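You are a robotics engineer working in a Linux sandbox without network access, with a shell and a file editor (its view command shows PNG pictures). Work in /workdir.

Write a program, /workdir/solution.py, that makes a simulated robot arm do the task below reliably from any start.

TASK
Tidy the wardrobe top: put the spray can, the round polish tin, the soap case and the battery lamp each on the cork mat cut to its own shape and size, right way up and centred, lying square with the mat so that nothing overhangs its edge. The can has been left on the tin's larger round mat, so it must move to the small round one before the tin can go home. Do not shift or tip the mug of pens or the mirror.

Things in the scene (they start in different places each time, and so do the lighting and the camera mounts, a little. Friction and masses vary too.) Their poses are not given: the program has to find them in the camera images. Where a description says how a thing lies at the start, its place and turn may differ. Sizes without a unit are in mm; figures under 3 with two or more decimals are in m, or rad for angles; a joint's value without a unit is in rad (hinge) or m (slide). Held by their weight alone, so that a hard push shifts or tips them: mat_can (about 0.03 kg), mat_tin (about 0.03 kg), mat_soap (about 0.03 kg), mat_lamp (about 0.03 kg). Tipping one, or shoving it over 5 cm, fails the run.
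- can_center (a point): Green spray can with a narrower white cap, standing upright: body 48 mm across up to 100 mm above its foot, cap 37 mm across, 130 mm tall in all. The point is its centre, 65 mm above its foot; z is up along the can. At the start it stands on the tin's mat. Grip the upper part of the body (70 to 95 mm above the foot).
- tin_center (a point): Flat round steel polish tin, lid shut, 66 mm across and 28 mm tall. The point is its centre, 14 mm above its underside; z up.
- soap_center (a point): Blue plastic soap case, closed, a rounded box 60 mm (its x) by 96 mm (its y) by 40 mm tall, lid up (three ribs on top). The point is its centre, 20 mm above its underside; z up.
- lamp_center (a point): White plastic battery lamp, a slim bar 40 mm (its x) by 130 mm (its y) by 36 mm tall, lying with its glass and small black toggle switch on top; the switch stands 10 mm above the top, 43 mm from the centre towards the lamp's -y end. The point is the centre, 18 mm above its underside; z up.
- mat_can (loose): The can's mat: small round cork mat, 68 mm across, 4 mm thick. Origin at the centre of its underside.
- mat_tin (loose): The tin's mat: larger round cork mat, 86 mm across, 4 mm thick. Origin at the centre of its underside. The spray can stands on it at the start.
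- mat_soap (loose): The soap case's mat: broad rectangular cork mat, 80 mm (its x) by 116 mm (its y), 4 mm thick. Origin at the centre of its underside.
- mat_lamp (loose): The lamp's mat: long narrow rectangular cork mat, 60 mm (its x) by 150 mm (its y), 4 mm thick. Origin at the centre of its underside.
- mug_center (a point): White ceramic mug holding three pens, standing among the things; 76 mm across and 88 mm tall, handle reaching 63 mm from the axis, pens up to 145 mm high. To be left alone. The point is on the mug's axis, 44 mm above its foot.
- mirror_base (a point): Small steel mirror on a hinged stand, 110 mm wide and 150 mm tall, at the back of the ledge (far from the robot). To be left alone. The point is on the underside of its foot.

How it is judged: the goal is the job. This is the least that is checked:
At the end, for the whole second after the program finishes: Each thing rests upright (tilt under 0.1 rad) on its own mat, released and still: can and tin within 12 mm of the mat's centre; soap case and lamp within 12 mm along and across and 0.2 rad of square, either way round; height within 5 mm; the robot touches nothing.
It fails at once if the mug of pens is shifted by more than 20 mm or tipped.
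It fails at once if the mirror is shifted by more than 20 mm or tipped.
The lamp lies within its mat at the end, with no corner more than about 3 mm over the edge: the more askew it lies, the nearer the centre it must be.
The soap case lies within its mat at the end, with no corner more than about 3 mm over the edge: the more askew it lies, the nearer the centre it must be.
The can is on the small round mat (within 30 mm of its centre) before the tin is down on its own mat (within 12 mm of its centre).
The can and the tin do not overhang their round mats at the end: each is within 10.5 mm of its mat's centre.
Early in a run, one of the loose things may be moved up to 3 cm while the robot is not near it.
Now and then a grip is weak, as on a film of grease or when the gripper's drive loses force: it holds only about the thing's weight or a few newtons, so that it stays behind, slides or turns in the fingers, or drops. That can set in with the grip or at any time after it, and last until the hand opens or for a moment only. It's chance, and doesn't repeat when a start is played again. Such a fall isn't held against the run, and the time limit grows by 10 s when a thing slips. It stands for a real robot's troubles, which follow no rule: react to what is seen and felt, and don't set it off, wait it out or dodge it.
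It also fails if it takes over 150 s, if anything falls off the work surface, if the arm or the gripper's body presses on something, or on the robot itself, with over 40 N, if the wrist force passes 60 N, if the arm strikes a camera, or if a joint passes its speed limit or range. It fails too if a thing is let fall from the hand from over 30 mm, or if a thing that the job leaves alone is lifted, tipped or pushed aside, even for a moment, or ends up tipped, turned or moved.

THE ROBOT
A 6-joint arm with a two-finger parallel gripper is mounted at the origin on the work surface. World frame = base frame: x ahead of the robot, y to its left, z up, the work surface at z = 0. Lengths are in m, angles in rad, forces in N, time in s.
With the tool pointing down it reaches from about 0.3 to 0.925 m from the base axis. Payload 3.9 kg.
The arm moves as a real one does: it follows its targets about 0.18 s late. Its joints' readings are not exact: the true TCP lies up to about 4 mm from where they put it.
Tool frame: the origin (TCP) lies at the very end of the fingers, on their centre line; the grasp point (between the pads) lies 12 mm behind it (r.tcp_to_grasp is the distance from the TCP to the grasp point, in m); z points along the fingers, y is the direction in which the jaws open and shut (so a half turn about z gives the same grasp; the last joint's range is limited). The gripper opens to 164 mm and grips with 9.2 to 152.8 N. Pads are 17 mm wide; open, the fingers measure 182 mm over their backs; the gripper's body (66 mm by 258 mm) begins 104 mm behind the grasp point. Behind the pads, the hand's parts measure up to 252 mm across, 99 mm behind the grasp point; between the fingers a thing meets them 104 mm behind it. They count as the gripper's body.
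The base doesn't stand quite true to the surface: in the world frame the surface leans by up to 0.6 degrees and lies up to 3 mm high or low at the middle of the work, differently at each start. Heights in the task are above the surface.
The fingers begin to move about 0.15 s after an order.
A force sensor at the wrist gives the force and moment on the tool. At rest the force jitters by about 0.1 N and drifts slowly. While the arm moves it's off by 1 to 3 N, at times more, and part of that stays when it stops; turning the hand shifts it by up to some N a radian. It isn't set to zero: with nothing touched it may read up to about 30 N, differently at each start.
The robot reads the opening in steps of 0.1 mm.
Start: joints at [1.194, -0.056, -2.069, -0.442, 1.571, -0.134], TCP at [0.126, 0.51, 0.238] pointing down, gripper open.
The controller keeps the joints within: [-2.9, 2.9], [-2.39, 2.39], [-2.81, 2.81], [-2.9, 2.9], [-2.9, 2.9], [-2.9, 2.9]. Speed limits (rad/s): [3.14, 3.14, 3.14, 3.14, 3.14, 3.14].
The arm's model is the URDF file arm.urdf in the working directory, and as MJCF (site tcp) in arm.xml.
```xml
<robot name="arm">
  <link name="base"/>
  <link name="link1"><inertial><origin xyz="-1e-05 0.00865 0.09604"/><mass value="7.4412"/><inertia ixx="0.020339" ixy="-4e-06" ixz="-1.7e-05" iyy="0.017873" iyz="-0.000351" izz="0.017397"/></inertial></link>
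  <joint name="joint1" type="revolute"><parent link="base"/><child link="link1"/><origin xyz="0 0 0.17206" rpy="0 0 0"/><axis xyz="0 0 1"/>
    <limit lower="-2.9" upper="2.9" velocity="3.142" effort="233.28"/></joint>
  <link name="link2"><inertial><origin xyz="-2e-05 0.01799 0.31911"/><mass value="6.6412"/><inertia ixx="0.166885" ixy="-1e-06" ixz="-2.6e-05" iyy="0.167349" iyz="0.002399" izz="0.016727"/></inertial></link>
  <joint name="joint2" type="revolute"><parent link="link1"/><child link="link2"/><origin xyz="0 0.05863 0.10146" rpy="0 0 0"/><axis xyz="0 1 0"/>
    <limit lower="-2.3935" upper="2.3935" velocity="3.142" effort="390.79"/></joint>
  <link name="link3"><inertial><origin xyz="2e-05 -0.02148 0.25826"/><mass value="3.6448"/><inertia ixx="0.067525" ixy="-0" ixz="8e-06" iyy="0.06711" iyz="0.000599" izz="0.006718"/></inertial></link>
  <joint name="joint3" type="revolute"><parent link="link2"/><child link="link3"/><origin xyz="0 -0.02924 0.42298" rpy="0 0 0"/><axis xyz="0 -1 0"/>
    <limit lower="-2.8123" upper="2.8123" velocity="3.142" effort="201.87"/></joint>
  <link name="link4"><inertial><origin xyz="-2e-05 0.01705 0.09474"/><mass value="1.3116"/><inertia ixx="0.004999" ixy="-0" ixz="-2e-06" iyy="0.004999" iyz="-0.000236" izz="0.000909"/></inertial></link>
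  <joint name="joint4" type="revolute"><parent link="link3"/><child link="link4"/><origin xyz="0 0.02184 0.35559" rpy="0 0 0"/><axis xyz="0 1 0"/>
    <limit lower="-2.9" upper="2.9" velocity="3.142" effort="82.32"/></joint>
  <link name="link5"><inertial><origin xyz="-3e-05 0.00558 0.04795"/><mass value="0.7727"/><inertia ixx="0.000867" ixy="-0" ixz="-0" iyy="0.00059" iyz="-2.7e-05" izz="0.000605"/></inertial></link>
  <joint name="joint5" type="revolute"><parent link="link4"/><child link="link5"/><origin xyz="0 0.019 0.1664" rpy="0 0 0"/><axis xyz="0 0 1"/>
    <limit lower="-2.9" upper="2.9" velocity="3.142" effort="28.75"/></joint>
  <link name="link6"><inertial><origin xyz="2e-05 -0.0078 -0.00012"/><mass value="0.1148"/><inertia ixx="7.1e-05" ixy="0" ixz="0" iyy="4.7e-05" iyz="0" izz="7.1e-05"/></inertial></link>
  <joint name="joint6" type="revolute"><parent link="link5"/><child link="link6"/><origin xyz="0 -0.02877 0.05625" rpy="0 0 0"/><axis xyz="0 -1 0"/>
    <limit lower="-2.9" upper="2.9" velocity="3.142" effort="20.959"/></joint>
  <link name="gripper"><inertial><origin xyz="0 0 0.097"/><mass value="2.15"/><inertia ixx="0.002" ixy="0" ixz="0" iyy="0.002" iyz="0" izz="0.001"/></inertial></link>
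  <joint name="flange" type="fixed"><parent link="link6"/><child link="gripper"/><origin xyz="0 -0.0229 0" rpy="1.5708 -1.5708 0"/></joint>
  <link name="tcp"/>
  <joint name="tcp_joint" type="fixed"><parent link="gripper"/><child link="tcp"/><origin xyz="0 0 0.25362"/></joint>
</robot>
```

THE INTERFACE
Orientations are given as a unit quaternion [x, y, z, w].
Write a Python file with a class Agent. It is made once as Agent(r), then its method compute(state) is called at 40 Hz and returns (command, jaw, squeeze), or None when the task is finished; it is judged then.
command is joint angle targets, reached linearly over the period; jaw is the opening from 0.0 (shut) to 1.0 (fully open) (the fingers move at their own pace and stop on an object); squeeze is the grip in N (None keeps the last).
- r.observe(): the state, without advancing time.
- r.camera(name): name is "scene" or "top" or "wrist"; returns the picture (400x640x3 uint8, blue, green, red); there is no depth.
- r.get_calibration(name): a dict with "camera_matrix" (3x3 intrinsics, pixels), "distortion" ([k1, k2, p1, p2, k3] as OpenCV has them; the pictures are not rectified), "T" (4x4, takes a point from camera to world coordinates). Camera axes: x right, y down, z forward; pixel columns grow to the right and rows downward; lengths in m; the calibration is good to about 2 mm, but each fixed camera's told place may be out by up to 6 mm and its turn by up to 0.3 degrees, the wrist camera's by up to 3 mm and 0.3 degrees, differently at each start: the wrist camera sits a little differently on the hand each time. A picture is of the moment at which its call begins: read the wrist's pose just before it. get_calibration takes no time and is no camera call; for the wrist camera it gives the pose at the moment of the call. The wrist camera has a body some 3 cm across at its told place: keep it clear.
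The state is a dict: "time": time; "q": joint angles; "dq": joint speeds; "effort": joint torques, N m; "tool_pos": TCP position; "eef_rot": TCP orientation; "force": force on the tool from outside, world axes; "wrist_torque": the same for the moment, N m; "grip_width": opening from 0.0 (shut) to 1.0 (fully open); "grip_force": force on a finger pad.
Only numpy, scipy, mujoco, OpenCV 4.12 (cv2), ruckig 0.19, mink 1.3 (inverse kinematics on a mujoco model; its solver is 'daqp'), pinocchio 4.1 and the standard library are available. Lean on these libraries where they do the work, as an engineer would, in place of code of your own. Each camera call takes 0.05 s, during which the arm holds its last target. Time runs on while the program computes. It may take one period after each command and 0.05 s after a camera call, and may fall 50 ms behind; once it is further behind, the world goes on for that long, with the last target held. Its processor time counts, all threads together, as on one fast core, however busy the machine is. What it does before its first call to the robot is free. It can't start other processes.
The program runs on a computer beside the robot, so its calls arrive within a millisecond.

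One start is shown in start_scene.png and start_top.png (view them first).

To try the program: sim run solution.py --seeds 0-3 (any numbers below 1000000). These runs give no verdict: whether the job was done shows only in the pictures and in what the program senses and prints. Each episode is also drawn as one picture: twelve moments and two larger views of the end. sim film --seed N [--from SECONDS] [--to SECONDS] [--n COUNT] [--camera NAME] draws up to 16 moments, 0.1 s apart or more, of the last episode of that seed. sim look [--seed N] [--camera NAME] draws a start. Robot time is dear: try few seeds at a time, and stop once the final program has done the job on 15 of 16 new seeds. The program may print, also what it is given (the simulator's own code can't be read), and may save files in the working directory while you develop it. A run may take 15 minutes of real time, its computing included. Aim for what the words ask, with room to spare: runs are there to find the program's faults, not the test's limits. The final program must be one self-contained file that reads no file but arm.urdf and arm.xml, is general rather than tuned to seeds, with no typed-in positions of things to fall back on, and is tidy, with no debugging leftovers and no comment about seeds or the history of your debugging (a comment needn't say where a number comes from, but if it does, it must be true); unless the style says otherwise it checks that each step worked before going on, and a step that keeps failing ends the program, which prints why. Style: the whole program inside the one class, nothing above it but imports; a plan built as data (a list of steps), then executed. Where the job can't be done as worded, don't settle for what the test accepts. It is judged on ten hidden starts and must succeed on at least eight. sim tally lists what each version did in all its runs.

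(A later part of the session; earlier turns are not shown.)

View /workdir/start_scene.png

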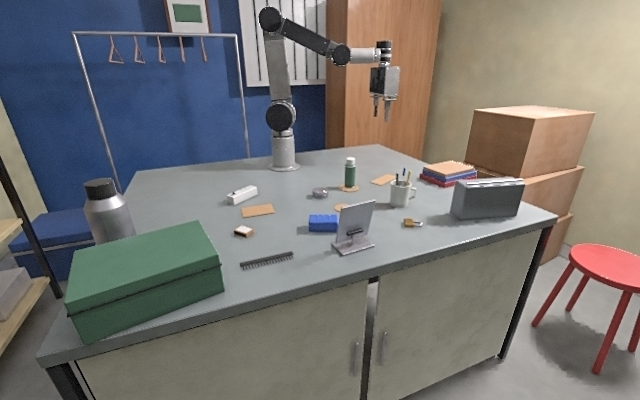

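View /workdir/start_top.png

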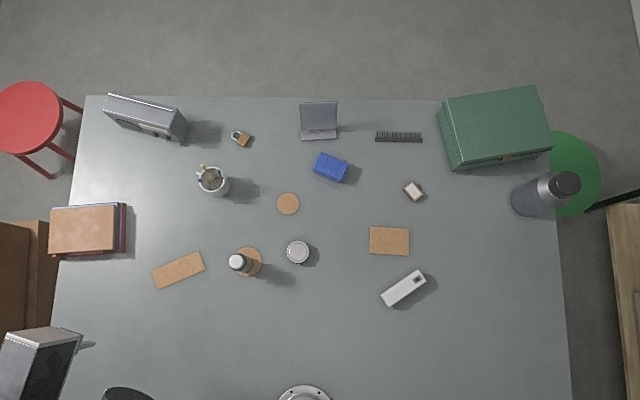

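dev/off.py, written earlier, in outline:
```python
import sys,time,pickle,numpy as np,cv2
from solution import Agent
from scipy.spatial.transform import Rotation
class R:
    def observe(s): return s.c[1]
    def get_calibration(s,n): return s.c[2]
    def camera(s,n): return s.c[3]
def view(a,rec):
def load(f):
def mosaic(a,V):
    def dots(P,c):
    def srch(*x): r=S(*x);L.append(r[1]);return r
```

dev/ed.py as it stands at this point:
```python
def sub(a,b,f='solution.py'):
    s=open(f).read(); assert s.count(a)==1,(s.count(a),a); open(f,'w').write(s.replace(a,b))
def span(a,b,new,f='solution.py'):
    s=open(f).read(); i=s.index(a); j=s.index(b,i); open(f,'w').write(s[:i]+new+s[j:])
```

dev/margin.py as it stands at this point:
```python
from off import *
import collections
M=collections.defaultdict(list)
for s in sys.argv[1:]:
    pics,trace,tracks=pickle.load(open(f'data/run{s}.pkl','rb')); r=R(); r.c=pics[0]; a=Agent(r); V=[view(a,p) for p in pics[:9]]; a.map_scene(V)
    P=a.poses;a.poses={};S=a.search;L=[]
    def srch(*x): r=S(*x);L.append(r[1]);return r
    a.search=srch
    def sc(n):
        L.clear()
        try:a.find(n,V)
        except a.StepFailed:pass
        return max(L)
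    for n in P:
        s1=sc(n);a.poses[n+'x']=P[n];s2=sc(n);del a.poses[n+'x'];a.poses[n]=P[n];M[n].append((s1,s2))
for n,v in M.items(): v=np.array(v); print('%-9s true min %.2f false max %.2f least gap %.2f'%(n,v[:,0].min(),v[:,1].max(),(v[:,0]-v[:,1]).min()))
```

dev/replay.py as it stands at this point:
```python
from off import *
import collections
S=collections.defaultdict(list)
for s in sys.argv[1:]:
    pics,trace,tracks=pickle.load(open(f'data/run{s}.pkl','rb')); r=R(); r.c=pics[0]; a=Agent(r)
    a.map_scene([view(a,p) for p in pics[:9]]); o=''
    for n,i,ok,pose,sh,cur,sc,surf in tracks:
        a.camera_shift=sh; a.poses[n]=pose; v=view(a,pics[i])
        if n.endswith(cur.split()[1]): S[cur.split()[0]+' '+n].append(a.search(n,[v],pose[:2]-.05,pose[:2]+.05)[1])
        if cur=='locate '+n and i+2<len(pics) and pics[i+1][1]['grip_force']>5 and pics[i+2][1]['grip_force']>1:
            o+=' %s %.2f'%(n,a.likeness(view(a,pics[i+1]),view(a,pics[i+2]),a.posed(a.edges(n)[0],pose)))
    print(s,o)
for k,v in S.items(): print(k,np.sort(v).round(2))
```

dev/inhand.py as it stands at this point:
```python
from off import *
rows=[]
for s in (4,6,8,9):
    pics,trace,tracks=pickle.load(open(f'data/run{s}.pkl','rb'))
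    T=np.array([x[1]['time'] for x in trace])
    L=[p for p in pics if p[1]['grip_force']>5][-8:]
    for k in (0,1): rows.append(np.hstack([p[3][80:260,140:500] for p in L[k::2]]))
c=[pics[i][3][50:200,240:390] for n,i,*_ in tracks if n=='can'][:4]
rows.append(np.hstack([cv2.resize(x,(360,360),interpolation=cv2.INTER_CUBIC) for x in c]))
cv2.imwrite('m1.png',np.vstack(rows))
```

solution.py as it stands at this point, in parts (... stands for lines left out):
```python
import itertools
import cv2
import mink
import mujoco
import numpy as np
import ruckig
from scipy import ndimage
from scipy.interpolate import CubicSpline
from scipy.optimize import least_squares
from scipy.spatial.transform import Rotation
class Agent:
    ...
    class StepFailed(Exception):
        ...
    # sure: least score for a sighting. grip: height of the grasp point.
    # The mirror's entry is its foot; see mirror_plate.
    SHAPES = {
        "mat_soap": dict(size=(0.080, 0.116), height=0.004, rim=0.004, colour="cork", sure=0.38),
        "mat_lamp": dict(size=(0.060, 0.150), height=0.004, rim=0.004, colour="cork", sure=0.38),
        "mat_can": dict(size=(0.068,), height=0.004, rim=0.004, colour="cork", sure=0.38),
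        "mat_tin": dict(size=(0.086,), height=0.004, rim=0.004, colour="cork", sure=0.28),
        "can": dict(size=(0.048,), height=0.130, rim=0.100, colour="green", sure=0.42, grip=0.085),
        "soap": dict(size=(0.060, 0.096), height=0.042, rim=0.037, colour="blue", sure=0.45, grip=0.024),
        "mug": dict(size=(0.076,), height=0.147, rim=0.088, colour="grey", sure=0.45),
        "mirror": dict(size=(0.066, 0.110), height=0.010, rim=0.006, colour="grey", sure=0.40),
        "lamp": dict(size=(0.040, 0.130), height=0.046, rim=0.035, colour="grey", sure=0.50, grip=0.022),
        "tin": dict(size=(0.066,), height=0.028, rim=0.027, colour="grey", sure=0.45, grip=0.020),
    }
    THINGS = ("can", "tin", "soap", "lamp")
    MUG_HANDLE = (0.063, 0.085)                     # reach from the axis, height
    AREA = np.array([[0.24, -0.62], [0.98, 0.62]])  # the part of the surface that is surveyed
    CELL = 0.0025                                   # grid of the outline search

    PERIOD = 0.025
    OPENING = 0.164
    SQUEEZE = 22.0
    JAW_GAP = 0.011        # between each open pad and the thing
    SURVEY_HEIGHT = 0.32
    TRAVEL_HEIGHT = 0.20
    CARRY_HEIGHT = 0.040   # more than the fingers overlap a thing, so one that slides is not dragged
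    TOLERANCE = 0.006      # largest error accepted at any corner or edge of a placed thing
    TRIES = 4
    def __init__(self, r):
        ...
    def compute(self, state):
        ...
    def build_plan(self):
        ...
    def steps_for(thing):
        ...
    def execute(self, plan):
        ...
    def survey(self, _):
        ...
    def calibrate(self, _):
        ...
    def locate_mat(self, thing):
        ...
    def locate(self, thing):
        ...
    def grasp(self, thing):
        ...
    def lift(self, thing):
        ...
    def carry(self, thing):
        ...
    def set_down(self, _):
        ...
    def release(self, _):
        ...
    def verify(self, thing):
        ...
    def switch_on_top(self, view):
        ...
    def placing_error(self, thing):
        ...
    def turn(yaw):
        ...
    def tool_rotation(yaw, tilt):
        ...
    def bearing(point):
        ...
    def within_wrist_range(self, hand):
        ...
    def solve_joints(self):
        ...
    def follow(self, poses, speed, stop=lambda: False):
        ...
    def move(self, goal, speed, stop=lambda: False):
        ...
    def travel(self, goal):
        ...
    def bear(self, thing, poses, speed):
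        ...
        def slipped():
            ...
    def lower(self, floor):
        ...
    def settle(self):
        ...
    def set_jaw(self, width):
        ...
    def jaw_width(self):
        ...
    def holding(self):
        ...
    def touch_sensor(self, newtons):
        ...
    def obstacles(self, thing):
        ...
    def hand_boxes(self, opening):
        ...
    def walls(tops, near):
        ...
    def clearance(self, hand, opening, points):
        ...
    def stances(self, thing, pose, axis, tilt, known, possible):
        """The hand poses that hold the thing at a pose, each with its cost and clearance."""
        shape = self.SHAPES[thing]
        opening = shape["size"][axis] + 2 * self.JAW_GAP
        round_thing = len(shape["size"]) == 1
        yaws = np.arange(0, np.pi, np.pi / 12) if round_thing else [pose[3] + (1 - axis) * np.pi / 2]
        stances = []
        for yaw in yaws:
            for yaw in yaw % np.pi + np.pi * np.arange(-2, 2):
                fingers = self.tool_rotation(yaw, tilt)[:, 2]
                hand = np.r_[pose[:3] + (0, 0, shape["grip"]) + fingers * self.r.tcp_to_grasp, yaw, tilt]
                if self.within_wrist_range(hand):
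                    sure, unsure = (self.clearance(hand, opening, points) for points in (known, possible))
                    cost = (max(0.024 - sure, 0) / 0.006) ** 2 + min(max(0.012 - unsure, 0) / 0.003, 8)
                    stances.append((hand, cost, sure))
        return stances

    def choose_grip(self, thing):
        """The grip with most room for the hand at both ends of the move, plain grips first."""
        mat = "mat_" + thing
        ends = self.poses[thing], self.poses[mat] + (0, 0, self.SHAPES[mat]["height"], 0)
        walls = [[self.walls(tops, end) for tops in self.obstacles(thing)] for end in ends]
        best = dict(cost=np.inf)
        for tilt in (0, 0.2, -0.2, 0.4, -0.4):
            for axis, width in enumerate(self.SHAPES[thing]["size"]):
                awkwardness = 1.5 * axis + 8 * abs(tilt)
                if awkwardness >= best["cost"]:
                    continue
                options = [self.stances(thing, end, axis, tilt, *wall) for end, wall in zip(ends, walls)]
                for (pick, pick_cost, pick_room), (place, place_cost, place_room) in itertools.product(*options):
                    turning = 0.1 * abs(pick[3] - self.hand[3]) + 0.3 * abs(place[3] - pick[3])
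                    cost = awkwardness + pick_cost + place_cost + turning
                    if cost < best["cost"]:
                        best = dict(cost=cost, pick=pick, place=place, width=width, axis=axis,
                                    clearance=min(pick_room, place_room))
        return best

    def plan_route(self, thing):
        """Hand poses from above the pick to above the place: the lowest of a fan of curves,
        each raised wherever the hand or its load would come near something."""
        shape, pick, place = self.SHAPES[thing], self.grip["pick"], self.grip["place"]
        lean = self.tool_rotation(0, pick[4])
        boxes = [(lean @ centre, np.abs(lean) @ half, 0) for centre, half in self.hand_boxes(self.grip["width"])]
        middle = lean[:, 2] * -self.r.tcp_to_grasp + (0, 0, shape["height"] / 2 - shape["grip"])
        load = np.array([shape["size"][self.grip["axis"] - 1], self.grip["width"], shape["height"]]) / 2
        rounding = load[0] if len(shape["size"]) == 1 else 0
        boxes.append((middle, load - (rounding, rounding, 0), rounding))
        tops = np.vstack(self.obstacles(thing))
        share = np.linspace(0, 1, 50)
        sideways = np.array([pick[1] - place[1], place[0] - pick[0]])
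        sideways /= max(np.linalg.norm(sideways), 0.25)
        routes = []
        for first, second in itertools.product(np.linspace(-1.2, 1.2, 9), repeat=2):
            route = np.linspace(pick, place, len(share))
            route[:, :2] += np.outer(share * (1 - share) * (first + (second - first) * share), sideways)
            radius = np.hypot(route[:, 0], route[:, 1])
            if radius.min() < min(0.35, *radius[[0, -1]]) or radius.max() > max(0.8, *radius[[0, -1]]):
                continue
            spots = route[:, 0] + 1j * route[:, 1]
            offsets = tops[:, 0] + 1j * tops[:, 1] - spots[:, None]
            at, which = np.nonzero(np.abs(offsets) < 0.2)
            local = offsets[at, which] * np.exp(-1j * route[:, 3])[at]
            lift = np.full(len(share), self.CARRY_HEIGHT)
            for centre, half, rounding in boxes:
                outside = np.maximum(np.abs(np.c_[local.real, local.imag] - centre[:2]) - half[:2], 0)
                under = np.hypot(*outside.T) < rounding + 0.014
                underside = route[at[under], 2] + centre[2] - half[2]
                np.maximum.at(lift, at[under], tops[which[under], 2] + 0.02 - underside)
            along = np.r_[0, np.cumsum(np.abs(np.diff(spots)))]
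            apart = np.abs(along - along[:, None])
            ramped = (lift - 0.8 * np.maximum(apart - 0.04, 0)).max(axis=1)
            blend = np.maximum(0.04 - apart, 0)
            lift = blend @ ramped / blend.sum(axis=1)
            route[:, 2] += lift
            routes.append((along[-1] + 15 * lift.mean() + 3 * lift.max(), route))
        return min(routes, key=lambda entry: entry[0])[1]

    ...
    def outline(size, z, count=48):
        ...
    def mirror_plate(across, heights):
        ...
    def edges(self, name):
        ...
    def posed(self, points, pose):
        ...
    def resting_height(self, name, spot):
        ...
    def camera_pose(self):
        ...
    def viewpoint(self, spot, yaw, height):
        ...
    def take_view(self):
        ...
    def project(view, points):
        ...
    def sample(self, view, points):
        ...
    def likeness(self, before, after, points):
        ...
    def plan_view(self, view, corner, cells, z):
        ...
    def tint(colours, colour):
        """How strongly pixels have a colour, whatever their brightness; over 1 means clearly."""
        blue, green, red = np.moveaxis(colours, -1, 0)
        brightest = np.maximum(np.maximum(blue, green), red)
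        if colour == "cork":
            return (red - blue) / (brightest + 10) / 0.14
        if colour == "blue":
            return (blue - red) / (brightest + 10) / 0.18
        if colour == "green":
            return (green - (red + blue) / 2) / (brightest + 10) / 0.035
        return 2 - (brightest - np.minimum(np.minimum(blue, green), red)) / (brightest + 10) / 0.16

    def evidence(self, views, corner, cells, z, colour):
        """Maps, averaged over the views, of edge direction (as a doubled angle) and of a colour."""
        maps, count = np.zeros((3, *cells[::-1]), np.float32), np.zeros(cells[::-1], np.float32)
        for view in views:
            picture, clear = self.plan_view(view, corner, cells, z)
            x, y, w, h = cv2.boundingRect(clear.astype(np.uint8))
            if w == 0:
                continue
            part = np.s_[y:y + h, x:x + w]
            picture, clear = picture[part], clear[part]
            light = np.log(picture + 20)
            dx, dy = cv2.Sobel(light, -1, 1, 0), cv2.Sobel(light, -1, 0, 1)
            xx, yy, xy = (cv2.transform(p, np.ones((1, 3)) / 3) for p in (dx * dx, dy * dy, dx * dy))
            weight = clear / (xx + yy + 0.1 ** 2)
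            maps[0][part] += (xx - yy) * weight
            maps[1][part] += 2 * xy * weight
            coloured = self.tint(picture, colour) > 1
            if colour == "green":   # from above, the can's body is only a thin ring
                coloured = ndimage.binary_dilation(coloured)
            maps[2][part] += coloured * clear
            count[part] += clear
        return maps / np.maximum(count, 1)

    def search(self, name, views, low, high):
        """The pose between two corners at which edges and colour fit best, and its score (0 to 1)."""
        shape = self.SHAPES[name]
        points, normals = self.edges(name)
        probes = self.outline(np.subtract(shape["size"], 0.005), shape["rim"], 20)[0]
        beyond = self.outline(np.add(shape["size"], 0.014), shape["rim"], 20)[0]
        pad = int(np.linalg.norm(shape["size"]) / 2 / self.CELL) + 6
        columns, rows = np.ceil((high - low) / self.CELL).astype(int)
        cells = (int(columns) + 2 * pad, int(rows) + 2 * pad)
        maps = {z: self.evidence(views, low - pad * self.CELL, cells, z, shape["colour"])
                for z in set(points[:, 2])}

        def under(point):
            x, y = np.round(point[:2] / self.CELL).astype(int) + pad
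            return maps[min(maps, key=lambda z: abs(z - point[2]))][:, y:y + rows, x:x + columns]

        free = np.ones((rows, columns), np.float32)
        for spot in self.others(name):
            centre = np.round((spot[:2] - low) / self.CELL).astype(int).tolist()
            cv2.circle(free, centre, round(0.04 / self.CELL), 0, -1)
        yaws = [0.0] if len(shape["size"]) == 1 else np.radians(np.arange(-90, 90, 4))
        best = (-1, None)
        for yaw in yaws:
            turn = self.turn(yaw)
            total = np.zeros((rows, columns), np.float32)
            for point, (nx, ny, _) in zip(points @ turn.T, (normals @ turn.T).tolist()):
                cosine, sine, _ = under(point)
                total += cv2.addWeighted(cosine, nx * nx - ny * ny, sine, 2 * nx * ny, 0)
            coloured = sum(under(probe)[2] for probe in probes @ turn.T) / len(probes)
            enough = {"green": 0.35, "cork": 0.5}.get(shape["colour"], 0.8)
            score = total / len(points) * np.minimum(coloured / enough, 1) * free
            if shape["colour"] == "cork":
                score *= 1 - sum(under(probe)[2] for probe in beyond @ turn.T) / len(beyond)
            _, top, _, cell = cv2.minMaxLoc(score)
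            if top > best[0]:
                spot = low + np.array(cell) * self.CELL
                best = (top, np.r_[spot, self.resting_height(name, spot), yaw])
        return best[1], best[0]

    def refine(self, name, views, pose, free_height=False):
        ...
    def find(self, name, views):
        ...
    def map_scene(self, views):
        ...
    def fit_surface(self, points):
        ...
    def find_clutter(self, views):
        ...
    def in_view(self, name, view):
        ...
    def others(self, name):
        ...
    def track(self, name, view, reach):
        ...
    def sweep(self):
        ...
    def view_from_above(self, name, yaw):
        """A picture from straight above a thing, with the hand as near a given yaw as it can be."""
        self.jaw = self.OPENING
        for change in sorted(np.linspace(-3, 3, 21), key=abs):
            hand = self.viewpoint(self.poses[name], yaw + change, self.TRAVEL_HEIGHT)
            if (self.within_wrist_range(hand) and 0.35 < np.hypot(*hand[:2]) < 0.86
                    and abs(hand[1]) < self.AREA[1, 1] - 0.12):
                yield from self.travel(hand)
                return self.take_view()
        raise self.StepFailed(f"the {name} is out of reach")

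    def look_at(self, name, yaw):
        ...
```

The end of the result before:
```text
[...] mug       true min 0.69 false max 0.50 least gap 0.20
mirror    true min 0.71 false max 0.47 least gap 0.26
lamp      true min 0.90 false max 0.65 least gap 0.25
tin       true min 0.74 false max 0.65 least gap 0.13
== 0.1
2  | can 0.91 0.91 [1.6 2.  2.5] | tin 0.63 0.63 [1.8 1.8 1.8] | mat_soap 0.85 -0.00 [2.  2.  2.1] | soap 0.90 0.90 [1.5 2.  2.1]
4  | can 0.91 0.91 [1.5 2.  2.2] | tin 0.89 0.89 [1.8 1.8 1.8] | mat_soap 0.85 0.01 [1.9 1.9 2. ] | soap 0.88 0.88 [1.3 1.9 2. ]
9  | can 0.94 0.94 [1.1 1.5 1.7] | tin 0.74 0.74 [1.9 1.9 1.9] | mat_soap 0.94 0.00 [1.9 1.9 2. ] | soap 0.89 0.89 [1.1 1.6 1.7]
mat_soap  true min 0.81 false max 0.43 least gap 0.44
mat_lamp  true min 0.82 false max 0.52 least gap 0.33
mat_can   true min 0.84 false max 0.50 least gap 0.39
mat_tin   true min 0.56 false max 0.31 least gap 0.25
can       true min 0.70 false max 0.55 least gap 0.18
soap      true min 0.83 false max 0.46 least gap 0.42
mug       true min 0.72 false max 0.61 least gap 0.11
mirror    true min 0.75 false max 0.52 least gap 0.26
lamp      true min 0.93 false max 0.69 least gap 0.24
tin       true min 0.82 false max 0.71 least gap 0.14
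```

```bash
cd /workdir; export OMP_NUM_THREADS=1 OPENBLAS_NUM_THREADS=1; sed -i "s/(xx + yy + 0.1 \*\* 2)/(xx + yy + 0.18 ** 2)/" solution.py
cat > dev/fp.py <<'E'
from off import *
for s in range(10):
    pics,trace,tracks=pickle.load(open(f'data/run{s}.pkl','rb')); r=R(); r.c=pics[0]; a=Agent(r); V=[view(a,p) for p in pics[:9]]; a.map_scene(V)
    o=''
    for n in('tin','can'):
        a.poses['x']=a.poses[n]
        p,sc=max((a.search(n,[v],*np.clip(v['eye'][:2]+[(-1,-.14),(1,.14)],*a.AREA)) for v in V),key=lambda e:e[1])
        d={k:np.linalg.norm(q[:2]-p[:2]) for k,q in a.poses.items()}; k=min(d,key=d.get); o+=f' {n} {sc:.2f} {p[:2]} {k} {d[k]:.3f} |'
    print(s,o)
E
python3 dev/fp.py
```

```text
0  tin 0.61 [ 0.6025 -0.0869] mat_can 0.101 | can 0.39 [0.7375 0.2055] mat_soap 0.120 |
1  tin 0.50 [0.7575 0.2255] mug 0.111 | can 0.38 [ 0.4825 -0.2469] can 0.046 |
2  tin 0.62 [ 0.4925 -0.4519] lamp 0.173 | can 0.43 [ 0.6225 -0.1245] can 0.040 |
3  tin 0.58 [0.4475 0.4206] lamp 0.139 | can 0.34 [0.7375 0.2155] mat_soap 0.076 |
4  tin 0.50 [0.435  0.0355] tin 0.227 | can 0.25 [ 0.7225 -0.45  ] mat_soap 0.247 |
5  tin 0.52 [0.7925 0.2655] tin 0.209 | can 0.47 [0.76  0.223] tin 0.160 |
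6  tin 0.61 [0.6625 0.2856] mat_can 0.214 | can 0.48 [0.7275 0.3081] mat_can 0.246 |
7  tin 0.63 [0.505  0.0056] mat_can 0.107 | can 0.49 [0.6475 0.2555] can 0.043 |
8  tin 0.65 [0.6525 0.073 ] tin 0.095 | can 0.42 [0.7625 0.223 ] mug 0.122 |
9  tin 0.52 [ 0.4775 -0.1544] mat_soap 0.150 | can 0.35 [0.7675 0.218 ] mat_can 0.169 |
```

```bash
cd /workdir; export OMP_NUM_THREADS=1 OPENBLAS_NUM_THREADS=1; python3 - <<'E'
import sys; sys.path.insert(0,'dev')
from ed import *
sub('''        probes = self.outline(np.subtract(shape["size"], 0.005), shape["rim"], 20)[0]''','''        inset = 0.024 if shape["colour"] == "grey" else 0.005
        probes = self.outline(np.subtract(shape["size"], inset), shape["rim"], 20)[0]''')
sub('''            enough = {"green": 0.35, "cork": 0.5}.get(shape["colour"], 0.8)
''','')
sub('''        pad = int(np''','''        enough = {"green": 0.35, "cork": 0.5, "blue": 0.8, "grey": 0.9}[shape["colour"]]
        pad = int(np''')
sub("(green - (red + blue) / 2) / (brightest + 10) / 0.035","(green - 0.7 * red - 0.3 * blue) / (brightest + 10) / 0.03")
sub('"green", sure=0.42','"green", sure=0.50'); sub('"blue", sure=0.45','"blue", sure=0.50'); sub('sure=0.45, grip=0.020','sure=0.42, grip=0.020'); sub('sure=0.50, grip=0.022','sure=0.55, grip=0.022')
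sub('sure=0.28','sure=0.33')
s=open('solution.py').read().replace('sure=0.38','sure=0.42'); open('solution.py','w').write(s)
E
python3 dev/margin.py 0 1 2 3 4 5 6 7 8 9 & python3 dev/replay.py 0 1 2 3 4 5 6 7 8 9 | cut -c1-70 > dev/r.txt; wait; tail -16 dev/r.txt; sed -n 1,300p solution.py
```

```text
mat_soap  true min 0.69 false max 0.39 least gap 0.35
mat_lamp  true min 0.75 false max 0.51 least gap 0.29
mat_can   true min 0.76 false max 0.44 least gap 0.35
mat_tin   true min 0.53 false max 0.25 least gap 0.29
can       true min 0.68 false max 0.49 least gap 0.27
soap      true min 0.77 false max 0.43 least gap 0.40
mug       true min 0.64 false max 0.50 least gap 0.16
mirror    true min 0.71 false max 0.44 least gap 0.29
lamp      true min 0.90 false max 0.65 least gap 0.25
tin       true min 0.74 false max 0.62 least gap 0.21
locate_mat mat_can [0.77 0.78 0.79 0.8  0.8  0.8  0.82 0.86 0.87 0.91 
locate can [0.77 0.86 0.86 0.87 0.88 0.89 0.89 0.9  0.9  0.9  0.9  0.9
verify can [0.8  0.8  0.8  0.81 0.82 0.82 0.83 0.83 0.83 0.83 0.83 0.8
verify mat_can [0.01 0.24 0.31 0.35 0.37 0.38 0.45 0.46 0.46 0.47 0.47
locate_mat mat_tin [0.79 0.79 0.8  0.81 0.81 0.85 0.89 0.92 0.93 0.93 
locate tin [0.56 0.7  0.71 0.79 0.8  0.84 0.87 0.89 0.9  0.9  0.91 0.9
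verify tin [0.76 0.77 0.77 0.79 0.82 0.83 0.83 0.84 0.86 0.87 0.88 0.8
verify mat_tin [0.72 0.73 0.73 0.73 0.74 0.75 0.76 0.76 0.78 0.79 0.79
locate_mat mat_soap [0.63 0.72 0.76 0.76 0.77 0.79 0.79 0.9  0.9  0.9 
locate soap [0.83 0.83 0.84 0.85 0.86 0.86 0.87 0.87 0.87 0.88 0.89]
verify soap [0.84 0.84 0.85 0.85 0.86 0.86 0.86 0.86 0.86 0.87 0.87 0.
verify mat_soap [0.63 0.63 0.63 0.65 0.66 0.68 0.68 0.69 0.7  0.71 0.7
locate_mat mat_lamp [0.76 0.77 0.78 0.78 0.79 0.81 0.84 0.86 0.87 0.87
locate lamp [0.93 0.93 0.94 0.94 0.94 0.95 0.96 0.96 0.96 0.96 0.97]
verify lamp [0.91 0.92 0.94 0.95 0.95 0.96 0.97 0.97 0.97 0.98]
verify mat_lamp [0.71 0.72 0.72 0.72 0.75 0.76 0.76 0.77 0.8  0.82]
import itertools

import cv2
import mink
import mujoco
import numpy as np
import ruckig
from scipy import ndimage
from scipy.interpolate import CubicSpline
from scipy.optimize import least_squares
from scipy.spatial.transform import Rotation


class Agent:
    """Puts the can, the tin, the soap case and the lamp each on its own cork mat.

    A thing's pose is (x, y, z, yaw) of the middle of its underside. The hand's pose is
    (x, y, z, yaw, tilt) of the TCP, the tilt being a lean about the line the jaws move along.
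    Methods that move the robot are generators, which yield once per control period.
    """

    class StepFailed(Exception):
        """The check at the end of a step, or during it, did not pass."""

    # size: (diameter,) or (x, y). rim: height of the outline that is seen from above.
    # sure: least score for a sighting. grip: height of the grasp point.
    # The mirror's entry is its foot; see mirror_plate.
    SHAPES = {
        "mat_soap": dict(size=(0.080, 0.116), height=0.004, rim=0.004, colour="cork", sure=0.42),
        "mat_lamp": dict(size=(0.060, 0.150), height=0.004, rim=0.004, colour="cork", sure=0.42),
        "mat_can": dict(size=(0.068,), height=0.004, rim=0.004, colour="cork", sure=0.42),
        "mat_tin": dict(size=(0.086,), height=0.004, rim=0.004, colour="cork", sure=0.33),
        "can": dict(size=(0.048,), height=0.130, rim=0.100, colour="green", sure=0.50, grip=0.085),
        "soap": dict(size=(0.060, 0.096), height=0.042, rim=0.037, colour="blue", sure=0.50, grip=0.024),
        "mug": dict(size=(0.076,), height=0.147, rim=0.088, colour="grey", sure=0.45),
        "mirror": dict(size=(0.066, 0.110), height=0.010, rim=0.006, colour="grey", sure=0.40),
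        "lamp": dict(size=(0.040, 0.130), height=0.046, rim=0.035, colour="grey", sure=0.55, grip=0.022),
        "tin": dict(size=(0.066,), height=0.028, rim=0.027, colour="grey", sure=0.42, grip=0.020),
    }
    THINGS = ("can", "tin", "soap", "lamp")
    MUG_HANDLE = (0.063, 0.085)                     # reach from the axis, height
    AREA = np.array([[0.24, -0.62], [0.98, 0.62]])  # the part of the surface that is surveyed
    CELL = 0.0025                                   # grid of the outline search

    PERIOD = 0.025
    OPENING = 0.164
    SQUEEZE = 22.0
    JAW_GAP = 0.011        # between each open pad and the thing
    SURVEY_HEIGHT = 0.32
    TRAVEL_HEIGHT = 0.20
    CARRY_HEIGHT = 0.040   # more than the fingers overlap a thing, so one that slides is not dragged
    TOLERANCE = 0.006      # largest error accepted at any corner or edge of a placed thing
    TRIES = 4

    def __init__(self, r):
        self.r = r
        model = mujoco.MjModel.from_xml_path("arm.xml")
        self.arm = mink.Configuration(model)
        self.arm_limits = [mink.ConfigurationLimit(model, min_distance_from_limits=0.03)]
        self.tcp_task = mink.FrameTask("tcp", "site", position_cost=1.0, orientation_cost=0.5)

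        self.state = r.observe()
        self.arm.update(np.array(self.state["q"]))
        ahead = Rotation.from_quat(self.state["eef_rot"]).apply([1, 0, 0])
        self.hand = np.r_[self.state["tool_pos"], np.arctan2(ahead[1], ahead[0]), 0.0]
        self.jaw = self.OPENING

        self.poses = {}
        self.surface = np.zeros(3)         # z = surface . (x, y, 1)
        self.clutter = np.zeros((0, 3))    # tops of things that have no model
        self.camera_shift = np.zeros(3)    # correction to the wrist camera's place, tool frame
        self.grip = None
        self.route = None
        self.program = self.execute(self.build_plan())

    def compute(self, state):
        self.state = state
        try:
            next(self.program)
        except StopIteration:
            return None
        return self.solve_joints(), self.jaw / self.OPENING, self.SQUEEZE

    # ---------------------------------------------------------------- the plan

    def build_plan(self):
        plan = [("survey", "scene"), ("calibrate", "scene")]
        for thing in self.THINGS:
            plan += self.steps_for(thing)
        return plan + [("verify", thing) for thing in self.THINGS[:-1]]

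    @staticmethod
    def steps_for(thing):
        actions = ("locate_mat", "locate", "grasp", "lift", "carry", "set_down", "release", "verify")
        return [(action, thing) for action in actions]

    def execute(self, plan):
        """Runs the steps in turn. When one fails, its thing is let go and started afresh."""
        failures = dict.fromkeys((subject for _, subject in plan), 0)
        while plan:
            action, subject = plan[0]
            try:
                yield from getattr(self, action)(subject)
                plan = plan[1:]
            except self.StepFailed as why:
                failures[subject] += 1
                print(f"{self.state['time']:.1f} s: {action} ({subject}) failed: {why}")
                if failures[subject] == self.TRIES:
                    print(f"Stopping: {self.TRIES} failures with the {subject}, the last: {why}")
                    yield from self.release(subject)
                    return
                if subject in self.THINGS:
                    rest = list(itertools.dropwhile(lambda step: step[1] == subject, plan))
                    plan = [("release", subject)] + self.steps_for(subject) + rest
                else:
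                    plan = self.build_plan()
        print(f"{self.state['time']:.1f} s: all four things are on their mats")

    # ---------------------------------------------------------------- the steps

    def survey(self, _):
        self.map_scene((yield from self.sweep()))

    def calibrate(self, _):
        """Seen with the hand turned half round, a mat moves by twice the camera's error."""
        seen = []
        bearing = self.bearing(self.poses["mat_can"])
        for yaw in (bearing + np.pi / 2, bearing - np.pi / 2):
            yield from self.travel(self.viewpoint(self.poses["mat_can"], yaw, self.TRAVEL_HEIGHT))
            if not self.track("mat_can", self.take_view(), 0.05):
                raise self.StepFailed("the small round mat is not where the survey put it")
            seen.append(self.poses["mat_can"][:2].copy())
        error = np.r_[(seen[0] - seen[1]) / 2, 0]
        if np.linalg.norm(error) > 0.008:
            raise self.StepFailed("the two views of the small round mat disagree")
        self.camera_shift += self.tool_rotation(self.hand[3], 0).T @ error
        for pose in self.poses.values():
            pose[:3] -= error
        self.clutter -= error
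        self.poses["mat_can"][:2] = np.mean(seen, axis=0)

    def locate_mat(self, thing):
        """A mat that its thing already partly covers may be too hidden to be measured again."""
        mat = "mat_" + thing
        if np.linalg.norm(self.poses[thing][:2] - self.poses[mat][:2]) < 0.10:
            self.track(mat, (yield from self.view_from_above(mat, self.hand[3])), 0.05)
        else:
            yield from self.look_at(mat, self.hand[3])

    def locate(self, thing):
        view = yield from self.look_at(thing, self.choose_grip(thing)["pick"][3])
        for waiting in self.THINGS[self.THINGS.index(thing) + 1:]:
            if self.in_view(waiting, view):
                self.track(waiting, view, 0.04)
        self.grip = self.choose_grip(thing)
        if self.grip["clearance"] < 0.002:
            raise self.StepFailed("no grip keeps the hand clear of the other things")

    def grasp(self, thing):
        pick, width = self.grip["pick"], self.grip["width"]
        self.jaw = width + 2 * self.JAW_GAP
        yield from self.travel(np.r_[pick[:2], self.TRAVEL_HEIGHT, pick[3:]])
        above = pick.copy()
        above[2] = self.poses[thing][2] + self.SHAPES[thing]["height"] + 0.01
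        touched = self.touch_sensor(8.0)
        if (yield from self.move(above, 0.3, touched)) or (yield from self.move(pick, 0.07, touched)):
            raise self.StepFailed("the hand met something on the way down")
        yield from self.settle()
        yield from self.set_jaw(0.0)
        if not self.holding():
            raise self.StepFailed(f"the jaws shut to {self.jaw_width() * 1000:.0f} mm, "
                                  f"not {width * 1000:.0f} mm")
        if self.state["grip_force"] < self.SQUEEZE / 2:
            raise self.StepFailed(f"the jaws press with only {self.state['grip_force']:.1f} N")

    def lift(self, thing):
        """Raises the thing, and checks that it has kept its place in the wrist picture."""
        self.route = self.plan_route(thing)
        before = self.take_view()
        top = self.posed(self.edges(thing)[0], self.poses[thing])
        yield from self.bear(thing, np.array([self.hand, self.route[0]]), 0.12)
        if self.likeness(before, self.take_view(), top) < 0.5:
            yield from self.lower(self.grip["pick"][2] - 0.004)
            raise self.StepFailed("it slid or turned in the fingers")

    def carry(self, thing):
        """The can goes slowly, so that it would stay standing if it fell."""
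        yield from self.bear(thing, self.route, 0.12 if thing == "can" else 0.25)

    def set_down(self, _):
        place = self.grip["place"]
        if self.hand[2] > place[2] + 0.055:
            yield from self.move(place + (0, 0, 0.035, 0, 0), 0.12, self.touch_sensor(8.0))
            yield from self.settle()
        if not (yield from self.lower(place[2] - 0.009)):
            raise self.StepFailed("no landing was felt")

    def release(self, _):
        """Lets go and rises. Empty jaws stay shut, lest they knock over what fell out of them."""
        if self.jaw == 0 and self.jaw_width() > 0.01:
            yield from self.set_jaw(min(self.jaw_width() + 2 * self.JAW_GAP, self.OPENING))
        yield from self.move(np.r_[self.hand[:2], self.TRAVEL_HEIGHT, self.hand[3:]], 0.35)

    def verify(self, thing):
        mat = "mat_" + thing
        view = yield from self.look_at(thing, self.hand[3])
        self.track(mat, view, 0.05)
        if thing == "lamp" and not self.switch_on_top(view):
            raise self.StepFailed("it is not the right way up")
        error = self.placing_error(thing)
        if error > self.TOLERANCE:
            raise self.StepFailed(f"it lies {error * 1000:.1f} mm out of place")
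        print(f"{self.state['time']:.1f} s: the {thing} is on its mat to {error * 1000:.1f} mm")

    def switch_on_top(self, view):
        """Whether the lamp shows its dark switch towards one end."""
        ends = np.array([[(0, side * y, 0.04) for y in np.linspace(0.036, 0.05, 8)] for side in (-1, 1)])
        brightness = self.sample(view, self.posed(ends, self.poses["lamp"]))[0].mean(axis=(1, 2))
        return brightness.min() < 0.8 * brightness.max()

    def placing_error(self, thing):
        """How far the thing's worst edge or corner lies beyond where it belongs."""
        pose, mat = self.poses[thing], self.poses["mat_" + thing]
        size = np.array(self.SHAPES[thing]["size"])
        if len(size) == 1:
            return np.linalg.norm(pose[:2] - mat[:2])
        offset = (pose[:3] - mat[:3]) @ self.turn(mat[3])
        return np.max(np.abs(offset[:2]) + abs(np.sin(pose[3] - mat[3])) * size[::-1] / 2)

    # ---------------------------------------------------------------- motion

    @staticmethod
    def turn(yaw):
        return Rotation.from_rotvec([0, 0, yaw]).as_matrix()

    @staticmethod
    def tool_rotation(yaw, tilt):
        return Rotation.from_euler("ZYX", [yaw, tilt, np.pi]).as_matrix()

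    @staticmethod
    def bearing(point):
        return np.arctan2(point[1], point[0])

    def within_wrist_range(self, hand):
        return abs(hand[3] - self.bearing(hand)) < 2.5

    def solve_joints(self):
        rotation = mink.SO3.from_matrix(self.tool_rotation(*self.hand[3:]))
        self.tcp_task.set_target(mink.SE3.from_rotation_and_translation(rotation, self.hand[:3]))
        for _ in range(3):
            velocity = mink.solve_ik(self.arm, [self.tcp_task], self.PERIOD, "daqp",
                                     damping=1e-5, limits=self.arm_limits)
            self.arm.integrate_inplace(velocity, self.PERIOD)
        return self.arm.q

    def follow(self, poses, speed, stop=lambda: False):
        """Moves smoothly through hand poses. Brakes, and returns True, if stop() comes true."""
        metres_per_unit = np.array([1, 1, 1, speed / 1.7, speed / 0.9])
        strides = np.linalg.norm(np.diff(poses, axis=0) * metres_per_unit, axis=1)
        along = np.r_[0, np.cumsum(strides + 1e-6)]
        path = CubicSpline(along, poses)
        timer, now, then = ruckig.Ruckig(1, self.PERIOD), ruckig.InputParameter(1), ruckig.OutputParameter(1)
        now.target_position, now.max_velocity = [along[-1]], [speed]
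        now.max_acceleration, now.max_jerk = [0.3 + 2 * speed], [10.0]
        stopped, result = False, ruckig.Result.Working
        while result == ruckig.Result.Working:
            if not stopped and stop():
                stopped = True
                now.control_interface = ruckig.ControlInterface.Velocity
                now.max_acceleration, now.max_jerk = [3.0], [60.0]
            result = timer.update(now, then)
            then.pass_to_input(now)
            self.hand = path(then.new_position[0])
            yield
        return stopped

    def move(self, goal, speed, stop=lambda: False):
        return (yield from self.follow(np.array([self.hand, goal]), speed, stop))

    def travel(self, goal):
        """Swings the empty hand round the base to a pose above everything."""
        poses = np.linspace(self.hand, goal, 12)
        radius = np.linspace(np.hypot(*self.hand[:2]), np.hypot(*goal[:2]), 12)
        bearing = np.linspace(self.bearing(self.hand), self.bearing(goal), 12)
        poses[:, 0], poses[:, 1] = radius * np.cos(bearing), radius * np.sin(bearing)
        yield from self.follow(poses, 0.55)
        yield from self.settle()

    def bear(self, thing, poses, speed):
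        """Follows poses with a thing in the hand. If the jaws close further it has slipped:
        the hand stops, and puts down whatever it still has hold of."""
        def slipped():
            if self.holding():
                self.poses[thing][:2] = self.state["tool_pos"][:2]
            return not self.holding()

        stopped = yield from self.follow(poses, speed, slipped)
        yield from self.settle()
        if stopped or slipped():
            yield from self.set_jaw(0.0)
```

```bash
cd /workdir; export OMP_NUM_THREADS=1 OPENBLAS_NUM_THREADS=1; cat > dev/kin.py <<'E'
from off import *
for s in range(10):
    pics,trace,tracks=pickle.load(open(f'data/run{s}.pkl','rb')); Q=np.array([t[1]['q'] for t in trace]); i=Q[:,2].argmin()
    r=R(); r.c=pics[0]; a=Agent(r); a.map_scene([view(a,p) for p in pics[:9]]); o=[]
    for n,j,ok,pose,sh,cur,sc,surf in tracks:
        if (cur,n)==('verify can','mat_can'): a.camera_shift=sh; a.poses[n]=pose.copy(); a.track(n,view(a,pics[j]),.05); o.append(np.linalg.norm((a.poses[n]-pose)[:2])*1000)
    print(s,np.abs(Q).max(0).round(2),trace[i][0],trace[i][1]['tool_pos'],np.round(o,1))
a.arm.update(Q[400])
for tilt in (0,-.2,-.4,.4):
  o=''
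  for rr in (.85,.78,.7,.6,.5,.46,.42,.39,.36):
    a.hand=np.array([rr,0,.005,0,tilt])
    for k in range(10): q=a.solve_joints()
    p=a.arm.data.body('link4').xpos; o+=' %.2f:q3 %.2f r4 %.2f z4 %.2f|'%(rr,q[2],np.hypot(*p[:2]),p[2])
  print(tilt,o)
E
python3 dev/kin.py
```

```text
0 [1.19 0.66 2.56 1.37 1.57 2.42] carry lamp [0.4475 0.0063 0.0419] [0.  0.2]
1 [1.19 0.71 2.53 1.24 1.57 2.42] carry can [0.4264 0.0466 0.1038] [0.8 1. ]
2 [1.19 0.71 2.4  1.39 1.77 2.42] release can [0.4973 0.02   0.07  ] [0.7 1. ]
3 [1.19 0.67 2.49 1.36 1.57 2.42] carry soap [ 0.4313 -0.2165  0.0041] [0.8 0. ]
4 [1.19 0.64 2.7  1.37 1.57 2.42] carry lamp [0.3883 0.0443 0.0509] [0. 0.]
5 [1.19 0.63 2.78 1.58 1.57 2.42] carry lamp [ 0.3609 -0.0508  0.0322] [0.6 0.9]
6 [1.19 0.67 2.66 1.28 1.57 2.42] carry soap [0.3894 0.088  0.0668] [1.  1.6]
7 [1.19 0.71 2.78 1.26 1.57 2.42] carry soap [0.3286 0.1442 0.0548] [0. 0.]
8 [1.19 0.64 2.66 1.31 1.77 2.42] carry lamp [0.413  0.0004 0.0489] [0.5 0.7]
9 [1.19 0.66 2.6  1.36 1.57 2.42] carry tin [0.43   0.0556 0.0466] [0.6 0.9]
0  0.85:q3 -1.28 r4 0.63 z4 0.31| 0.78:q3 -1.56 r4 0.56 z4 0.31| 0.70:q3 -1.84 r4 0.48 z4 0.31| 0.60:q3 -2.15 r4 0.38 z4 0.31| 0.50:q3 -2.44 r4 0.28 z4 0.31| 0.46:q3 -2.55 r4 0.24 z4 0.31| 0.42:q3 -2.67 r4 0.20 z4 0.31| 0.39:q3 -2.75 r4 0.17 z4 0.31| 0.36:q3 -2.78 r4 0.16 z4 0.32|
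-0.2  0.85:q3 -1.51 r4 0.57 z4 0.26| 0.78:q3 -1.76 r4 0.50 z4 0.26| 0.70:q3 -2.02 r4 0.42 z4 0.26| 0.60:q3 -2.32 r4 0.32 z4 0.26| 0.50:q3 -2.61 r4 0.22 z4 0.26| 0.46:q3 -2.72 r4 0.18 z4 0.26| 0.42:q3 -2.78 r4 0.16 z4 0.26| 0.39:q3 -2.78 r4 0.16 z4 0.27| 0.36:q3 -2.78 r4 0.16 z4 0.28|
-0.4  0.85:q3 -1.66 r4 0.53 z4 0.20| 0.78:q3 -1.89 r4 0.46 z4 0.20| 0.70:q3 -2.14 r4 0.38 z4 0.20| 0.60:q3 -2.42 r4 0.28 z4 0.20| 0.50:q3 -2.70 r4 0.18 z4 0.20| 0.46:q3 -2.78 r4 0.14 z4 0.20| 0.42:q3 -2.78 r4 0.13 z4 0.18| 0.39:q3 -2.78 r4 0.13 z4 0.18| 0.36:q3 -2.78 r4 0.13 z4 0.18|
0.4  0.85:q3 -1.28 r4 0.62 z4 0.18| 0.78:q3 -1.47 r4 0.58 z4 0.23| 0.70:q3 -1.56 r4 0.56 z4 0.24| 0.60:q3 -0.04 r4 0.78 z4 0.24| 0.50:q3 -1.48 r4 0.58 z4 0.22| 0.46:q3 -0.34 r4 0.77 z4 0.20| 0.42:q3 -0.72 r4 0.73 z4 0.20| 0.39:q3 -0.91 r4 0.70 z4 0.20| 0.36:q3 -1.07 r4 0.67 z4 0.20|
```

```bash
cd /workdir; export OMP_NUM_THREADS=1 OPENBLAS_NUM_THREADS=1; python3 - <<'E'
import sys; sys.path.insert(0,'dev')
from ed import *
span("    def within_wrist_range","    def follow",'''    def reachable(self, hands):
        """Whether the elbow and the last joint stay well within their ranges in all the hand poses."""
        x, y, z, yaw, tilt = np.transpose(hands)
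        wrist = x + 1j * y + 0.305 * np.sin(tilt) * np.exp(1j * yaw)
        twist = yaw - np.angle(wrist)
        lean = np.arctan(np.tan(tilt) * np.cos(twist))
        shoulder_to_joint4 = np.hypot(np.abs(wrist) - 0.23 * np.cos(lean),
                                      z + 0.305 * np.cos(tilt) + 0.23 * np.sin(lean) - 0.274)
        return np.all((0.175 < shoulder_to_joint4) & (shoulder_to_joint4 < 0.73) & (np.abs(twist) < 2.4))

    def solve_joints(self):
        last = self.arm.q
        rotation = mink.SO3.from_matrix(self.tool_rotation(*self.hand[3:]))
        self.tcp_task.set_target(mink.SE3.from_rotation_and_translation(rotation, self.hand[:3]))
        for _ in range(3):
            velocity = mink.solve_ik(self.arm, [self.tcp_task], self.PERIOD, "daqp",
                                     damping=1e-5, limits=self.arm_limits)
            self.arm.integrate_inplace(velocity, self.PERIOD)
        step = self.JOINT_SPEED * self.PERIOD
        self.arm.update(np.clip(self.arm.q, last - step, last + step))
        return self.arm.q

''')
sub("    OPENING = 0.164\n","    JOINT_SPEED = 2.6\n    OPENING = 0.164\n")
sub("                if self.within_wrist_range(hand):","                if self.reachable(hand):")
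sub('''            if (self.within_wrist_range(hand) and 0.35 < np.hypot(*hand[:2]) < 0.86
                    and abs(hand[1]) < self.AREA[1, 1] - 0.12):''','''            if self.reachable(hand) and np.hypot(*hand[:2]) > 0.35 and abs(hand[1]) < self.AREA[1, 1] - 0.12:''')
sub('''        return best

''','''        if best["clearance"] < least_clearance:
            raise self.StepFailed("no grip is within reach and clear of the other things")
        return best

''')
sub("best = dict(cost=np.inf)","best = dict(cost=np.inf, clearance=-np.inf)")
sub("def choose_grip(self, thing):","def choose_grip(self, thing, least_clearance=0.002):")
sub('''        view = yield from self.look_at(thing, self.choose_grip(thing)["pick"][3])''','''        rough_grip = self.choose_grip(thing, least_clearance=-0.1)
        view = yield from self.look_at(thing, rough_grip["pick"][3])''')
sub('''        if self.grip["clearance"] < 0.002:
            raise self.StepFailed("no grip keeps the hand clear of the other things")
''','')
sub('''            radius = np.hypot(route[:, 0], route[:, 1])
            if radius.min() < min(0.35, *radius[[0, -1]]) or radius.max() > max(0.8, *radius[[0, -1]]):
                continue
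''','''            # Tested before the route is raised, so that a thing that falls can be picked up again.
            if not self.reachable(route) or route[:, 0].max() > self.AREA[1, 0] - 0.16:
                continue
''')
sub('''        return min(routes, key''','''        if not routes:
            raise self.StepFailed("no route to the mat is within reach")
        return min(routes, key''')
sub('inset = 0.024 if shape["colour"] == "grey" else 0.005','inset = 0.024 if name == "tin" else 0.005')
sub('''        mat = "mat_" + thing
        view = yield from self.look_at(thing, self.hand[3])
        self.track(mat, view, 0.05)
''','''        """Measures the thing against its mat. A well-centred can hides its mat from above,
        and is then measured against where the mat was last seen."""
        view = yield from self.look_at(thing, self.hand[3])
        if not self.track("mat_" + thing, view, 0.05) and thing != "can":
            raise self.StepFailed("its mat does not show round it")
''')
sub('''        yaws = np.arange(0, np.pi, np.pi / 12) if round_thing else [pose[3] + (1 - axis) * np.pi / 2]
        stances = []
        for yaw in yaws:
            for yaw in yaw % np.pi''','''        headings = np.arange(0, np.pi, np.pi / 12) if round_thing else [pose[3] + (1 - axis) * np.pi / 2]
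        stances = []
        for heading in headings:
            for yaw in heading % np.pi''')
E
cat > dev/synth.py <<'E'
from off import *
from scipy.spatial.distance import cdist
a,V=load('data/sweep0.pkl'); q0=a.arm.q; h0=a.hand.copy(); a.r.c=pickle.load(open('data/sweep0.pkl','rb'))[-1]; q0=a.r.c[1]['q']
rng=np.random.default_rng(int(sys.argv[1])); C=[];fails=[];worst=np.zeros(6);err=0;H=[]
for it in range(40):
    a.poses={'mirror':np.array([rng.uniform(.78,.85),rng.uniform(-.06,.06),0,rng.uniform(-.4,.4)])}
    def O(n,p): return a.posed(a.outline((.1,) if n=='mug' else a.SHAPES[n]['size'],0)[0],p)
    for n in ('mug','mat_lamp','mat_soap','mat_tin','mat_can','lamp','soap','tin'):
        while 1:
            r,b=rng.uniform(.44,.72),rng.uniform(-.83,.83); p=np.array([r*np.cos(b),r*np.sin(b),0,rng.uniform(-.75,.75)])
            if all(cdist(O(n,p),O(k,q)).min()>.022 and np.linalg.norm(p[:2]-q[:2])>.07 for k,q in a.poses.items()): break
        a.poses[n]=p
    a.poses['can']=a.poses['mat_tin']+(0,0,.004,0); a.hand=h0.copy(); a.arm.update(q0); c=1
    for n in a.THINGS:
        try: g=a.grip=a.choose_grip(n); rt=a.plan_route(n)
        except a.StepFailed as e: fails.append((n,str(e))); break
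        c=min(c,g['clearance']); H.append(rt[:,2].max()-g['pick'][2])
        for h in np.linspace(a.hand,np.r_[g['pick'][:2],.2,g['pick'][3:]],90): a.hand=h; a.solve_joints()
        for h in [*np.linspace(a.hand,g['pick'],15),*np.linspace(g['pick'],rt[0],10),*np.repeat(rt,2,0),*np.linspace(rt[-1],g['place'],10),*np.linspace(g['place'],np.r_[g['place'][:2],.2,g['place'][3:]],15)]:
            a.hand=h; worst=np.maximum(worst,np.abs(a.solve_joints())); err=max(err,np.linalg.norm(a.arm.data.site_xpos[0]-h[:3]))
        a.poses[n]=a.poses['mat_'+n]+(0,0,.004,0)
print('least clearances',np.sort(C)[:7].round(3),fails,'|q|',worst.round(2),'ik err %.4f'%err,'lift pct',np.percentile(H,[50,90,100]).round(3))
E
for i in 1 2 3 4; do python3 dev/synth.py $i & done; wait
```

```text
least clearances [] [] |q| [0.97 0.72 2.67 1.67 1.77 2.54] ik err 0.0109 lift pct [0.044 0.052 0.154]
least clearances [] [] |q| [1.05 0.7  2.68 1.54 1.92 2.53] ik err 0.0257 lift pct [0.044 0.054 0.158]
least clearances [] [] |q| [0.99 0.73 2.68 1.68 1.94 2.52] ik err 0.0161 lift pct [0.044 0.066 0.106]
least clearances [] [] |q| [0.95 0.86 2.67 1.72 1.77 2.53] ik err 0.0135 lift pct [0.044 0.058 0.167]
```

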